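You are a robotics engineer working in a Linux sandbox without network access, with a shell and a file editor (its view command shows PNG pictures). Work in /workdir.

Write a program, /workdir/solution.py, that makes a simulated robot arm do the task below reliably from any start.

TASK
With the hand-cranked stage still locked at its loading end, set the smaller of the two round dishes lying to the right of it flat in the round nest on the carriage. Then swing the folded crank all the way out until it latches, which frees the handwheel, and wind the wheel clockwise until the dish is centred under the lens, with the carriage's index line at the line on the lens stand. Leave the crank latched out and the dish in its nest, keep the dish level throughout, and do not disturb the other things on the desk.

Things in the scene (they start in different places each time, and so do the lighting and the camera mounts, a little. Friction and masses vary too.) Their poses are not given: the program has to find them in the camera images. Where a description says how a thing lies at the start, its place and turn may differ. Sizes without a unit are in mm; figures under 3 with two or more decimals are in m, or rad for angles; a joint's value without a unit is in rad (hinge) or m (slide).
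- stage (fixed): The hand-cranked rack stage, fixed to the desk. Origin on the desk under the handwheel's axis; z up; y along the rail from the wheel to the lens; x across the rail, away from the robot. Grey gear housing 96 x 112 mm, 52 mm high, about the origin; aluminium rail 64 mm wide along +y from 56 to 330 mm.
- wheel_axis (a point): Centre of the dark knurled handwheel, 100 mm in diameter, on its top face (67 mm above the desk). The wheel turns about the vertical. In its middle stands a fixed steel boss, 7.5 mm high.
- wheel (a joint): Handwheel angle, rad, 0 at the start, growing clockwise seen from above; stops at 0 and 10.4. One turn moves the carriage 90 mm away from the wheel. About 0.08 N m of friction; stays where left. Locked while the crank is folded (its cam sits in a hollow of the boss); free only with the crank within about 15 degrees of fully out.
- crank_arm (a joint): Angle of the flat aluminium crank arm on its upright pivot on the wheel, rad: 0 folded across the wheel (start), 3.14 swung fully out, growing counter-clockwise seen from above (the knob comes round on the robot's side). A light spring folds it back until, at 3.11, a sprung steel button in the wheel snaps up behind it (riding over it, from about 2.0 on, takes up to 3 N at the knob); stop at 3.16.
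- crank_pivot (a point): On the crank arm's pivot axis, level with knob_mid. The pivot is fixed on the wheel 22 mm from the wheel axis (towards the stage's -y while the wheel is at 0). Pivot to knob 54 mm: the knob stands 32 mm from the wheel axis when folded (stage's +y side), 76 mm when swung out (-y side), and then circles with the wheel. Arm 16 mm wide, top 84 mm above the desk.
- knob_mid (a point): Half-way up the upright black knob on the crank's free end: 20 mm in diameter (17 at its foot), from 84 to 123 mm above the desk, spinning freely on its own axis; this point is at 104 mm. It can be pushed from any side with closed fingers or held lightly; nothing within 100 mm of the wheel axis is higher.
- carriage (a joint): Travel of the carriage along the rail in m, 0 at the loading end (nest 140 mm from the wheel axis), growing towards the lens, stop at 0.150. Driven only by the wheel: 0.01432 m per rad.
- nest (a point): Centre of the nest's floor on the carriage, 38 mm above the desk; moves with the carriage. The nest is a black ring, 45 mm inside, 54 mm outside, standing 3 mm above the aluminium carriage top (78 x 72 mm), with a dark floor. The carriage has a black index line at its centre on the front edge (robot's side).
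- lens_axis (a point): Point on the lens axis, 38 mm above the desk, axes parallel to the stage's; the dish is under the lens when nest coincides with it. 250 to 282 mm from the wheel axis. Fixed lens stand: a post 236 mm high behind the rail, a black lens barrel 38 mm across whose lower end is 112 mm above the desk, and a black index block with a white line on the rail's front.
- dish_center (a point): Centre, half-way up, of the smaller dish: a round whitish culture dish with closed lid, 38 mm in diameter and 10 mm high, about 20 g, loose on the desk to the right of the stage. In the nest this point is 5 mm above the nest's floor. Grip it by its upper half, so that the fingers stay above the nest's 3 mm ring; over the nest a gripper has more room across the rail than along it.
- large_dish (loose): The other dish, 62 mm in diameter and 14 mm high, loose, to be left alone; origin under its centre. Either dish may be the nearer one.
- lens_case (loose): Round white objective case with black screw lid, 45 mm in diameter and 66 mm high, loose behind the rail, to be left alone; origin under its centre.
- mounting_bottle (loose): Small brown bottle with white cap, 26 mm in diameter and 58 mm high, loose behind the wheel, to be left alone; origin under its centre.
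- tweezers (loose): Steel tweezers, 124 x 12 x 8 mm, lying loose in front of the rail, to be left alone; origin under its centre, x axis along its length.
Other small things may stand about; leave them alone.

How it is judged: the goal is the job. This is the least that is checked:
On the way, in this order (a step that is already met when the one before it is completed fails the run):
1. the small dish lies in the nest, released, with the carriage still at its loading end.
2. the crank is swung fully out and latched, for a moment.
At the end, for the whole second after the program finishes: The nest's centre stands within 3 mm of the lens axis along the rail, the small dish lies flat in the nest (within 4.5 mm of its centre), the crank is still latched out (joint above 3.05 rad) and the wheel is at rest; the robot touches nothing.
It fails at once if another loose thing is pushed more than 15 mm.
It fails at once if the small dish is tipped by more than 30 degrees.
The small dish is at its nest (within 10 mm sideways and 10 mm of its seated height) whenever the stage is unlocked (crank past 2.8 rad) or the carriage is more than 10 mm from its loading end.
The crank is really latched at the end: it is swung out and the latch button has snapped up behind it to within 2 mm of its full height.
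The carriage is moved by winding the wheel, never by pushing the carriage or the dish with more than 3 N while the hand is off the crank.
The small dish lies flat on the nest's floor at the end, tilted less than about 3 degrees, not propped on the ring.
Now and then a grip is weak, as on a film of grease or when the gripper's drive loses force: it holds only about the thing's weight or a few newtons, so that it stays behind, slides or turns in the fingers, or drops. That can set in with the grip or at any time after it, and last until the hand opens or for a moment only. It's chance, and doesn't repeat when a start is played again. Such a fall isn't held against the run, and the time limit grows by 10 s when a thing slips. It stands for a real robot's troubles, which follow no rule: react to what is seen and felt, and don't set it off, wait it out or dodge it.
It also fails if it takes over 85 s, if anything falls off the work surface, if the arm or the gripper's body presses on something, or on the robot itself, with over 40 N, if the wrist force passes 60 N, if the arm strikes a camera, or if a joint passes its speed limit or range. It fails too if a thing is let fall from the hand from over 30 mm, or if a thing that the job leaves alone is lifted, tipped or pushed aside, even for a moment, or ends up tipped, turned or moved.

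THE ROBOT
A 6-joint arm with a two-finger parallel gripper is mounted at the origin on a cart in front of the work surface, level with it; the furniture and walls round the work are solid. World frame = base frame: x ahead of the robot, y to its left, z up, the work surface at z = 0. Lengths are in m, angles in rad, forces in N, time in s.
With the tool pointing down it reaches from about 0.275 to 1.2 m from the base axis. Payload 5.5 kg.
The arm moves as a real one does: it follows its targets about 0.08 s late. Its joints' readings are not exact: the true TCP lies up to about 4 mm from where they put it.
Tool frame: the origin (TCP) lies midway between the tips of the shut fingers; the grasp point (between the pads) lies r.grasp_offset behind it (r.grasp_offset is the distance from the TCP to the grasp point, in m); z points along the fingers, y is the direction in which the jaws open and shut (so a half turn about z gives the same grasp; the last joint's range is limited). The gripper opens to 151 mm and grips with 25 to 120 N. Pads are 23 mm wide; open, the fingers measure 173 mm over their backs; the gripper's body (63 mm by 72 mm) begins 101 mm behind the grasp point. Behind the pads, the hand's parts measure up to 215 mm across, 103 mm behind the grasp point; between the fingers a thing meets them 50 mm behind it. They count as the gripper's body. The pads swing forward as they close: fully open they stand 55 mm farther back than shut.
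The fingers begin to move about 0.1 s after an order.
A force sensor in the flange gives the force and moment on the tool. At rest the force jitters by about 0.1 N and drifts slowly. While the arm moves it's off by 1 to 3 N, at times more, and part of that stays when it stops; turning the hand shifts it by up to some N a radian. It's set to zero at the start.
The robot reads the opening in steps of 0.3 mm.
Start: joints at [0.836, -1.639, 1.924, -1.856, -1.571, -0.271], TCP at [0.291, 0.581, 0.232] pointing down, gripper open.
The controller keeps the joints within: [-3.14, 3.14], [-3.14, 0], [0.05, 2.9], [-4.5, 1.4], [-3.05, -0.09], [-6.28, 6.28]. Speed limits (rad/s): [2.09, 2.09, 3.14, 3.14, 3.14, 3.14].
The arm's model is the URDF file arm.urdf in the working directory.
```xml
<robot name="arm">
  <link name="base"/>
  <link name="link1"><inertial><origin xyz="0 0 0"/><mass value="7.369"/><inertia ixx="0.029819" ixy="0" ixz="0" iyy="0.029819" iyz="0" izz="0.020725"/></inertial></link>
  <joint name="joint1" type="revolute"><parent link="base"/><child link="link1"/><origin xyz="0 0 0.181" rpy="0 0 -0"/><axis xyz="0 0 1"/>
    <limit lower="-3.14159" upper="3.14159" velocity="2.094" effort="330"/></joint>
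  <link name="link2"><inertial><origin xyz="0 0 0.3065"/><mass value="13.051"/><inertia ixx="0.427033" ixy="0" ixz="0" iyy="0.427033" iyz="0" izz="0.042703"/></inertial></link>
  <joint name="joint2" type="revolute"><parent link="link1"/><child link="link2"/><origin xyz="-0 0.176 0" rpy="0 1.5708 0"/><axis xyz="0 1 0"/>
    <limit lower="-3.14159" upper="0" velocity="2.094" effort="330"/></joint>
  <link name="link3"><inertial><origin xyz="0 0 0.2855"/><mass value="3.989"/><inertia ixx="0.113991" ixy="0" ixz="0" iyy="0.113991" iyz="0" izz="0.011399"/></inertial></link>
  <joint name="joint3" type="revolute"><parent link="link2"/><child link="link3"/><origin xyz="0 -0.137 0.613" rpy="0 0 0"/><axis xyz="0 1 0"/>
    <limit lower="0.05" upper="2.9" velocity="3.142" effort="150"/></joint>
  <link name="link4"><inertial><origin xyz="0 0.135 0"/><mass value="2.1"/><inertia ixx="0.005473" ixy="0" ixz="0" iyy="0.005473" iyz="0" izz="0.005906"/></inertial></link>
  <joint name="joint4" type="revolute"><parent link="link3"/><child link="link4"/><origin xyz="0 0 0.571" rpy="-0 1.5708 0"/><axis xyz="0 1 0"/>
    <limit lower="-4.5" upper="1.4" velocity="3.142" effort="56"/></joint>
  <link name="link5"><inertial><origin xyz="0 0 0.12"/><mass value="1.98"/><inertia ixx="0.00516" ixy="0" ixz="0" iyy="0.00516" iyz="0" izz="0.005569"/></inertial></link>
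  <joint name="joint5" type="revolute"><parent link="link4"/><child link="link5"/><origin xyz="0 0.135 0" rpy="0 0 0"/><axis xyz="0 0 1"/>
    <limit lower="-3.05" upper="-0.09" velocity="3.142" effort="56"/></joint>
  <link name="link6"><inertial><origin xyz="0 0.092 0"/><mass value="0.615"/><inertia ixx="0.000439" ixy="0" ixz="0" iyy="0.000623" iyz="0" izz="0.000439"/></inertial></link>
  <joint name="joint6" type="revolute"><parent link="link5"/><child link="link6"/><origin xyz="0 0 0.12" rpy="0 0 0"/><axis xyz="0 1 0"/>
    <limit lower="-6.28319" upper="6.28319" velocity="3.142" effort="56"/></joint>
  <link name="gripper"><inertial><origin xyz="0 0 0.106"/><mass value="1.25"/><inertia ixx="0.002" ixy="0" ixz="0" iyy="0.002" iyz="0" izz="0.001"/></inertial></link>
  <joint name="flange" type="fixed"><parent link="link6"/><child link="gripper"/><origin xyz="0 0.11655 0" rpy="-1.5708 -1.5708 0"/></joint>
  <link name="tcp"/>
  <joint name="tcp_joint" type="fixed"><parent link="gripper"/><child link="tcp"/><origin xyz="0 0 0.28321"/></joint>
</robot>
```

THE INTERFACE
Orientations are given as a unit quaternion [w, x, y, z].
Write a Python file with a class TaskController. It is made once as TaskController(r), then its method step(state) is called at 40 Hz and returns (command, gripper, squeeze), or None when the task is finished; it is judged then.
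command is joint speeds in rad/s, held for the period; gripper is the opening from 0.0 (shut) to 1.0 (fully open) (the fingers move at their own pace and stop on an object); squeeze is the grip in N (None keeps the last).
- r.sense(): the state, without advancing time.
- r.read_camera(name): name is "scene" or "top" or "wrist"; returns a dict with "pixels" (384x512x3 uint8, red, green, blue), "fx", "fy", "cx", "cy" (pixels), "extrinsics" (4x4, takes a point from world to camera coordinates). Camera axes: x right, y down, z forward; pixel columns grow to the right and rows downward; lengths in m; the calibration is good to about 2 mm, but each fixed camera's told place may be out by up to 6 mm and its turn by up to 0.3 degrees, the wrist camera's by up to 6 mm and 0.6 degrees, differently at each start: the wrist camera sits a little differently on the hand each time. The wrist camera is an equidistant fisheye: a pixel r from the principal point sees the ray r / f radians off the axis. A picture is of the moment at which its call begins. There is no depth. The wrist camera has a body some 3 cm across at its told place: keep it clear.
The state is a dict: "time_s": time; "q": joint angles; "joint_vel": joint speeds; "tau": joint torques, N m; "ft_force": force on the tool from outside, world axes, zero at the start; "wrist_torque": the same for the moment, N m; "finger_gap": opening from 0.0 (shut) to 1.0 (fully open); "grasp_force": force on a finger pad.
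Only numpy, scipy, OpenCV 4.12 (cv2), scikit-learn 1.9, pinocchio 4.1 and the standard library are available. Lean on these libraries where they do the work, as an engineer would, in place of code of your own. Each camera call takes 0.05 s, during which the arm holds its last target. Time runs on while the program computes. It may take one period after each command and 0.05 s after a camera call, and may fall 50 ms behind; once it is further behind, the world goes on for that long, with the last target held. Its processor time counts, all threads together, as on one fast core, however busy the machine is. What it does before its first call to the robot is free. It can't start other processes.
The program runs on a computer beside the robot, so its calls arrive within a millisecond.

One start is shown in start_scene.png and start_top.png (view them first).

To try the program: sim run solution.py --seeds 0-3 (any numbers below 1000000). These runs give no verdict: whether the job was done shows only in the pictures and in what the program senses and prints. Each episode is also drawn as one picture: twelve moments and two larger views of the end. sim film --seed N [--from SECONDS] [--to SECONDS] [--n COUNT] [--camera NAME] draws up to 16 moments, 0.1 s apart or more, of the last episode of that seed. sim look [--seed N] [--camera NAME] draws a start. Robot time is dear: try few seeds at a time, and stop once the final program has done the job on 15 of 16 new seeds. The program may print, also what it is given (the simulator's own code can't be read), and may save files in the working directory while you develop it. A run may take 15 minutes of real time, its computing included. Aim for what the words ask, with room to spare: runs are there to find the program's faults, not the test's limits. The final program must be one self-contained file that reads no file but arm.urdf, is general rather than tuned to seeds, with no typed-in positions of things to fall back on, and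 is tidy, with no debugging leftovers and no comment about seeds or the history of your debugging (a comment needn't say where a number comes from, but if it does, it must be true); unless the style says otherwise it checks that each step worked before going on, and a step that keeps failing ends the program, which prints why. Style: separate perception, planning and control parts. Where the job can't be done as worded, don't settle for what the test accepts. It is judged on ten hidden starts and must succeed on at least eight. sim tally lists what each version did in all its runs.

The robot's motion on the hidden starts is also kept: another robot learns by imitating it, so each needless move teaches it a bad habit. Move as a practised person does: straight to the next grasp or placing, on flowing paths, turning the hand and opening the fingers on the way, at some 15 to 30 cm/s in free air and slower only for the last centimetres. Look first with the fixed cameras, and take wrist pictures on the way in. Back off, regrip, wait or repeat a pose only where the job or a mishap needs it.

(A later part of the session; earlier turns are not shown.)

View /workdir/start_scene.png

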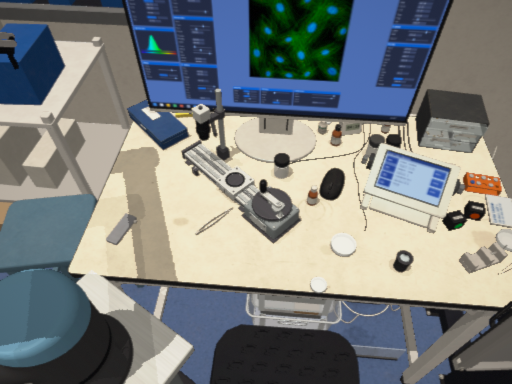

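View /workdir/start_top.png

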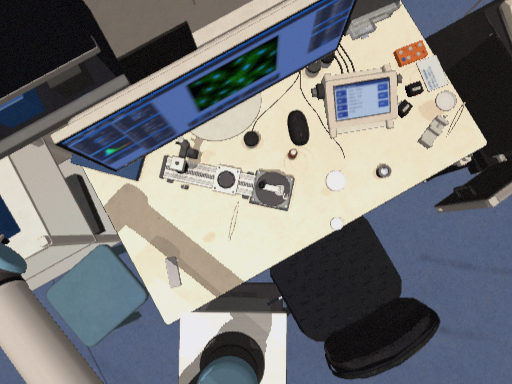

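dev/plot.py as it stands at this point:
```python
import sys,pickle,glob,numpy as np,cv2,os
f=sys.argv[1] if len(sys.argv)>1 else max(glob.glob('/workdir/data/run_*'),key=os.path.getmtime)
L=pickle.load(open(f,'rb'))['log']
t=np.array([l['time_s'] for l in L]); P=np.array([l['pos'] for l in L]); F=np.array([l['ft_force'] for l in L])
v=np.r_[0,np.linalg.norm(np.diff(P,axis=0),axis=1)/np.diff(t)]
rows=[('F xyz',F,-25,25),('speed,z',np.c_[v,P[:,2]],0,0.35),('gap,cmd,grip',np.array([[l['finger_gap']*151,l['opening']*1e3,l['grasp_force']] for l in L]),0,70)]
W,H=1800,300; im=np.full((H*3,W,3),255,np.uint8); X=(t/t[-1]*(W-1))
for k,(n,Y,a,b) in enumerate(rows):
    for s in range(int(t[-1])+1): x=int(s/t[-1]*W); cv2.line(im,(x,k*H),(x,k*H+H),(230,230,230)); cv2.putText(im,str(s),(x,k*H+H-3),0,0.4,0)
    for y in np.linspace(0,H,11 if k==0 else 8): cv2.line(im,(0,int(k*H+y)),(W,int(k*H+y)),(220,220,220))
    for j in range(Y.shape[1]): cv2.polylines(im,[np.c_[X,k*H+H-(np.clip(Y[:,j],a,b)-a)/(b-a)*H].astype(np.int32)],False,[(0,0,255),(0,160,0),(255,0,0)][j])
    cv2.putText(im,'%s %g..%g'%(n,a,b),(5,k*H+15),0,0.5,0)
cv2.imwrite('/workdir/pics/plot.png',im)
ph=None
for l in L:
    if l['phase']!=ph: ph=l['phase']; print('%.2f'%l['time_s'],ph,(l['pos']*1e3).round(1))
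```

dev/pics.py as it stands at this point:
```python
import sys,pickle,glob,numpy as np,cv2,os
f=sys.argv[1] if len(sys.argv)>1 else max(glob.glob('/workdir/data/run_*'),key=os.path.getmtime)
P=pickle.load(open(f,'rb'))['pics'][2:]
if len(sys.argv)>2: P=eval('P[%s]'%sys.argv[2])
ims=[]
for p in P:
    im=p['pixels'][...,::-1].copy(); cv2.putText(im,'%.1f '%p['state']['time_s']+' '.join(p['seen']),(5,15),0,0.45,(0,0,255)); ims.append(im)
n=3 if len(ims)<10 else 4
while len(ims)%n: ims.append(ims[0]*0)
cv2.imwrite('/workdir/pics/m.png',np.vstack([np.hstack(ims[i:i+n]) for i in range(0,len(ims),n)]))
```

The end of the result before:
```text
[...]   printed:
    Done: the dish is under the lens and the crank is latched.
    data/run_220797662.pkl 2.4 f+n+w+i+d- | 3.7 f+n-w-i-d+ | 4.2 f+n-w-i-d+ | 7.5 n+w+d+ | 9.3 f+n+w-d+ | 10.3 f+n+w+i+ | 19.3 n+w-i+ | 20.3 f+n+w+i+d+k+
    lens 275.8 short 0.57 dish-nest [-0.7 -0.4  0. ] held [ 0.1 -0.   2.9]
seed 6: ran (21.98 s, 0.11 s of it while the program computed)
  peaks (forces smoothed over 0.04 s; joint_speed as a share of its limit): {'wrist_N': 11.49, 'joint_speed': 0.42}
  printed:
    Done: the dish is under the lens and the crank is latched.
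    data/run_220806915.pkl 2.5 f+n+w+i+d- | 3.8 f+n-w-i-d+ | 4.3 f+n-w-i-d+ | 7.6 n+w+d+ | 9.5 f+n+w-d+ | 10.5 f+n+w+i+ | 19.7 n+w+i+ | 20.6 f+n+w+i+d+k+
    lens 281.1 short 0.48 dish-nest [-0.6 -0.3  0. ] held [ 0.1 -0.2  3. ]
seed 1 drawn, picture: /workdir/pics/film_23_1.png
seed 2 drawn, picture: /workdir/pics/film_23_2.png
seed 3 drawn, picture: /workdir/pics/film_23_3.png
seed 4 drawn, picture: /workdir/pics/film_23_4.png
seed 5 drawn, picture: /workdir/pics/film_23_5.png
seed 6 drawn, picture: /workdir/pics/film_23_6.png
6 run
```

```bash
cd /workdir; python3 dev/plot.py data/run_220784077.pkl; python3 dev/pics.py data/run_220784077.pkl; python3 -c "
import pickle
for l in pickle.load(open('data/run_220784077.pkl','rb'))['log']:
    if 4.9<l['time_s']<6.3 or 8.2<l['time_s']<9.4: print('%.3f z %.1f gap %.1f grip %.1f'%(l['time_s'],l['pos'][2]*1e3,l['finger_gap']*151,l['grasp_force']),l['ft_force'].round(1),l['phase'])"
```

View /workdir/pics/m.png

View /workdir/pics/plot.png

```text
0.00 pick_dish/follow [290.8 581.3 232. ]
4.83 pick_dish/close_on [ 428.4 -275.     3.2]
5.33 place_dish/follow [ 428.6 -275.3    3.3]
5.63 place_dish/follow/brake [ 428.2 -274.8   12.2]
5.81 find_dish_again/open_fingers [ 428.  -274.1   31. ]
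5.96 find_dish_again/rise_to/follow [ 427.8 -273.8   33.2]
6.51 find_dish_again/wait [ 427.9 -273.9   59.6]
6.81 pick_dish/follow [ 427.7 -273.6   60. ]
7.91 pick_dish/close_on [ 428.  -274.5    3.1]
8.41 place_dish/follow [ 428.3 -274.8    3.2]
8.73 place_dish/follow/brake [ 427.8 -274.1   15. ]
8.91 find_dish_again/open_fingers [ 427.2 -272.8   35.1]
9.06 find_dish_again/rise_to/follow [ 426.9 -272.3   37.5]
9.58 find_dish_again/wait [ 427.  -272.3   59.7]
9.88 pick_dish/follow [ 426.8 -272.1   60. ]
10.98 pick_dish/close_on [ 427.8 -274.2    3.2]
11.48 place_dish/follow [ 428.  -274.6    3.2]
14.51 place_dish/open_fingers [412.7  80.2  41.1]
14.66 leave_for_knob/reach_knob/follow [412.7  80.2  41.2]
16.88 wait [430.2 -25.8  97.9]
16.98 grip_knob/close_on [430.3 -25.8  97.4]
17.58 swing_out/turn [430.5 -25.3  97.6]
19.76 swing_out/wait [ 451.  -130.7   97.7]
19.86 wind/turn [ 450.8 -130.8   97.7]
24.68 wind/wait [372.8 -13.9  97.8]
24.78 open_fingers [373.7 -12.5  97.8]
24.98 rise_to/follow [373.7 -12.3  97.7]
25.71  [374.  -12.4 154.5]
4.908 z 3.0 gap 60.1 grip 0.0 [-4.7  3.7  0.6] pick_dish/close_on
4.933 z 3.0 gap 60.1 grip 0.0 [-4.7  3.8  0.8] pick_dish/close_on
4.958 z 3.0 gap 58.5 grip 0.0 [-4.9  3.5  0.6] pick_dish/close_on
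4.983 z 3.0 gap 56.4 grip 0.0 [-4.9  3.1  0.8] pick_dish/close_on
5.008 z 3.0 gap 54.5 grip 0.0 [-4.8  3.9  0.6] pick_dish/close_on
5.033 z 3.0 gap 52.4 grip 0.0 [-4.5  3.6  0.6] pick_dish/close_on
5.058 z 3.0 gap 50.6 grip 0.0 [-4.4  3.7  1.1] pick_dish/close_on
5.083 z 3.0 gap 48.4 grip 0.0 [-4.6  4.   0.8] pick_dish/close_on
5.108 z 3.0 gap 46.6 grip 0.0 [-4.3  3.4  0.8] pick_dish/close_on
5.133 z 3.0 gap 44.4 grip 0.0 [-4.2  3.8  0.7] pick_dish/close_on
5.158 z 3.0 gap 42.6 grip 0.0 [-4.4  3.5  0.5] pick_dish/close_on
5.183 z 3.0 gap 40.4 grip 0.0 [-4.6  3.8  0.9] pick_dish/close_on
5.208 z 3.0 gap 38.6 grip 0.0 [-4.4  3.4  0.9] pick_dish/close_on
5.233 z 3.0 gap 36.8 grip 11.8 [-6.9  6.6  9.7] pick_dish/close_on
5.258 z 3.2 gap 35.8 grip 24.4 [-5.8  5.5  9.3] pick_dish/close_on
5.283 z 3.3 gap 35.5 grip 24.6 [-5.8  5.2  6.4] pick_dish/close_on
5.308 z 3.3 gap 35.5 grip 24.6 [-5.8  5.1  6.9] pick_dish/close_on
5.333 z 3.3 gap 35.5 grip 24.6 [-5.8  5.3  6.6] place_dish/follow
5.358 z 3.3 gap 35.5 grip 24.6 [-5.7  5.2  6.8] place_dish/follow
5.383 z 3.3 gap 35.5 grip 24.6 [-5.6  4.8  6.6] place_dish/follow
5.408 z 3.3 gap 35.5 grip 26.0 [-4.3  2.9  0.6] place_dish/follow
5.433 z 3.3 gap 35.5 grip 26.0 [-4.4  3.5 -0.3] place_dish/follow
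5.458 z 3.4 gap 35.5 grip 26.0 [-4.7  3.6 -0.5] place_dish/follow
5.483 z 3.7 gap 36.5 grip 13.3 [-4.8  4.1 -0.7] place_dish/follow
5.508 z 4.2 gap 37.1 grip 6.8 [-4.6  3.6 -0.8] place_dish/follow
5.533 z 5.1 gap 37.7 grip 2.5 [-4.2  3.8 -0.5] place_dish/follow
5.558 z 6.2 gap 37.7 grip 2.2 [-3.6  3.5 -1.1] place_dish/follow
5.583 z 7.8 gap 37.7 grip 0.9 [-4.6  3.8 -1.5] place_dish/follow
5.608 z 9.8 gap 35.5 grip 0.0 [-4.9  4.1 -1.7] place_dish/follow
5.633 z 12.2 gap 30.0 grip 0.0 [-4.1  4.2 -1.5] place_dish/follow/brake
5.658 z 15.0 gap 28.2 grip 0.0 [-4.5  3.6 -1.5] place_dish/follow/brake
5.683 z 18.1 gap 28.2 grip 0.0 [-4.6  3.8 -1.2] place_dish/follow/brake
5.708 z 21.3 gap 27.9 grip 0.0 [-5.1  3.2 -1.3] place_dish/follow/brake
5.733 z 24.4 gap 27.9 grip 0.0 [-5.1  4.7  1. ] place_dish/follow/brake
5.758 z 27.1 gap 27.9 grip 0.0 [-5.   4.1  0.7] place_dish/follow/brake
5.783 z 29.3 gap 27.9 grip 0.0 [-4.4  3.7  0.6] place_dish/follow/brake
5.808 z 31.0 gap 27.9 grip 0.0 [-5.2  3.3  0.9] find_dish_again/open_fingers
5.833 z 32.1 gap 27.9 grip 0.0 [-4.6  3.6  1.2] find_dish_again/open_fingers
5.858 z 32.8 gap 27.9 grip 0.0 [-4.6  3.4  0.5] find_dish_again/open_fingers
5.883 z 33.1 gap 27.9 grip 0.0 [-5.   3.7 -0.1] find_dish_again/open_fingers
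5.908 z 33.2 gap 27.9 grip 0.0 [-5.   4.  -0.4] find_dish_again/open_fingers
5.933 z 33.2 gap 30.6 grip 0.0 [-4.8  3.7 -0.4] find_dish_again/open_fingers
5.958 z 33.2 gap 34.3 grip 0.0 [-5.   3.8 -0.3] find_dish_again/rise_to/follow
5.983 z 33.2 gap 38.3 grip 0.0 [-5.5  3.5 -0.3] find_dish_again/rise_to/follow
6.008 z 33.2 gap 42.3 grip 0.0 [-5.1  3.8 -0.4] find_dish_again/rise_to/follow
6.033 z 33.2 gap 46.3 grip 0.0 [-5.2  3.3 -0.1] find_dish_again/rise_to/follow
6.058 z 33.3 gap 50.3 grip 0.0 [-5.   3.4 -0.6] find_dish_again/rise_to/follow
6.083 z 33.4 gap 54.2 grip 0.0 [-4.6  3.4 -0.3] find_dish_again/rise_to/follow
6.108 z 33.8 gap 58.2 grip 0.0 [-5.1  4.1 -0.8] find_dish_again/rise_to/follow
6.133 z 34.3 gap 59.7 grip 0.0 [-4.5  4.  -1.3] find_dish_again/rise_to/follow
6.158 z 35.2 gap 60.1 grip 0.0 [-4.4  3.8 -1.8] find_dish_again/rise_to/follow
6.183 z 36.3 gap 60.1 grip 0.0 [-4.9  3.6 -1.3] find_dish_again/rise_to/follow
6.208 z 37.9 gap 60.1 grip 0.0 [-5.1  4.  -1. ] find_dish_again/rise_to/follow
6.233 z 39.8 gap 60.1 grip 0.0 [-5.   4.6 -1.4] find_dish_again/rise_to/follow
6.258 z 42.0 gap 60.1 grip 0.0 [-4.8  4.5 -0.6] find_dish_again/rise_to/follow
6.283 z 44.4 gap 60.1 grip 0.0 [-4.9  3.8 -1.2] find_dish_again/rise_to/follow
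8.208 z 2.9 gap 44.4 grip 0.0 [-4.7  3.4  0.3] pick_dish/close_on
8.233 z 2.9 gap 42.6 grip 0.0 [-4.3  3.6  0.3] pick_dish/close_on
8.258 z 2.9 gap 40.4 grip 0.0 [-4.5  3.1  0.5] pick_dish/close_on
8.283 z 2.9 gap 38.6 grip 0.0 [-4.5  3.5  0.4] pick_dish/close_on
8.308 z 2.9 gap 36.8 grip 11.8 [-7.   6.1 10. ] pick_dish/close_on
8.333 z 3.1 gap 35.8 grip 24.4 [-5.5  4.7  9.4] pick_dish/close_on
8.358 z 3.2 gap 35.8 grip 24.6 [-5.3  4.3  6.4] pick_dish/close_on
8.383 z 3.2 gap 35.8 grip 24.6 [-5.5  4.6  6.8] pick_dish/close_on
8.408 z 3.2 gap 35.8 grip 24.6 [-5.6  4.7  6.7] place_dish/follow
8.433 z 3.2 gap 35.8 grip 24.6 [-5.4  4.9  6.6] place_dish/follow
8.458 z 3.2 gap 35.5 grip 24.6 [-5.5  4.2  6.3] place_dish/follow
8.483 z 3.2 gap 35.5 grip 26.0 [-3.8  2.8  0.4] place_dish/follow
8.508 z 3.2 gap 35.5 grip 26.0 [-4.5  3.1 -0.1] place_dish/follow
8.533 z 3.3 gap 35.5 grip 26.0 [-4.8  3.4 -0.3] place_dish/follow
8.558 z 3.6 gap 36.5 grip 13.2 [-4.8  3.2 -0.7] place_dish/follow
8.583 z 4.2 gap 37.1 grip 6.8 [-4.6  3.7 -1.2] place_dish/follow
8.608 z 5.0 gap 37.7 grip 2.1 [-4.8  4.2 -1.4] place_dish/follow
8.633 z 6.2 gap 37.7 grip 1.3 [-5.1  4.  -1. ] place_dish/follow
8.658 z 7.7 gap 37.7 grip 0.4 [-5.3  3.6 -1.9] place_dish/follow
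8.683 z 9.7 gap 37.1 grip 0.0 [-4.6  3.6 -2.1] place_dish/follow
8.708 z 12.1 gap 34.3 grip 0.0 [-4.6  3.1 -1.9] place_dish/follow
8.733 z 15.0 gap 29.1 grip 0.0 [-3.8  3.2 -2.2] place_dish/follow/brake
8.758 z 18.2 gap 28.2 grip 0.0 [-3.9  3.4 -1.4] place_dish/follow/brake
8.783 z 21.6 gap 27.9 grip 0.0 [-4.2  3.5 -0.9] place_dish/follow/brake
8.808 z 25.1 gap 27.9 grip 0.0 [-4.1  3.2  0.5] place_dish/follow/brake
8.833 z 28.3 gap 27.9 grip 0.0 [-4.5  3.   1.1] place_dish/follow/brake
8.858 z 31.1 gap 27.9 grip 0.0 [-5.   2.8  1.7] place_dish/follow/brake
8.883 z 33.4 gap 27.9 grip 0.0 [-5.1  3.1  1.1] place_dish/follow/brake
8.908 z 35.1 gap 27.9 grip 0.0 [-5.7  3.3  0.5] find_dish_again/open_fingers
8.933 z 36.3 gap 27.9 grip 0.0 [-5.3  3.7  0.4] find_dish_again/open_fingers
8.958 z 37.0 gap 27.9 grip 0.0 [-5.2  3.8  0.2] find_dish_again/open_fingers
8.983 z 37.4 gap 27.9 grip 0.0 [-4.9  3.9 -0.1] find_dish_again/open_fingers
9.008 z 37.5 gap 27.9 grip 0.0 [-4.9  3.6 -0.5] find_dish_again/open_fingers
9.033 z 37.5 gap 30.6 grip 0.0 [-4.4  3.2 -0.6] find_dish_again/open_fingers
9.058 z 37.5 gap 34.3 grip 0.0 [-4.7  3.5 -0.6] find_dish_again/rise_to/follow
9.083 z 37.5 gap 38.3 grip 0.0 [-4.6  3.5 -0.6] find_dish_again/rise_to/follow
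9.108 z 37.4 gap 42.3 grip 0.0 [-4.5  3.1 -0.6] find_dish_again/rise_to/follow
9.133 z 37.4 gap 46.3 grip 0.0 [-4.7  3.5 -0.7] find_dish_again/rise_to/follow
9.158 z 37.5 gap 50.3 grip 0.0 [-4.5  3.3 -0.5] find_dish_again/rise_to/follow
9.183 z 37.7 gap 54.2 grip 0.0 [-4.3  3.4 -0.7] find_dish_again/rise_to/follow
9.208 z 38.0 gap 58.2 grip 0.0 [-4.7  3.4 -0.4] find_dish_again/rise_to/follow
9.233 z 38.6 gap 59.7 grip 0.0 [-4.3  3.8 -0.8] find_dish_again/rise_to/follow
9.258 z 39.4 gap 60.1 grip 0.0 [-4.6  3.9 -1. ] find_dish_again/rise_to/follow
9.283 z 40.6 gap 60.1 grip 0.0 [-4.4  4.2 -1.4] find_dish_again/rise_to/follow
9.308 z 42.1 gap 60.1 grip 0.0 [-4.6  4.2 -1.6] find_dish_again/rise_to/follow
9.333 z 43.9 gap 60.1 grip 0.0 [-4.8  3.6 -0.8] find_dish_again/rise_to/follow
9.358 z 46.0 gap 60.1 grip 0.0 [-5.   2.8 -0.8] find_dish_again/rise_to/follow
9.383 z 48.2 gap 60.1 grip 0.0 [-5.9  3.3 -0.7] find_dish_again/rise_to/follow
```

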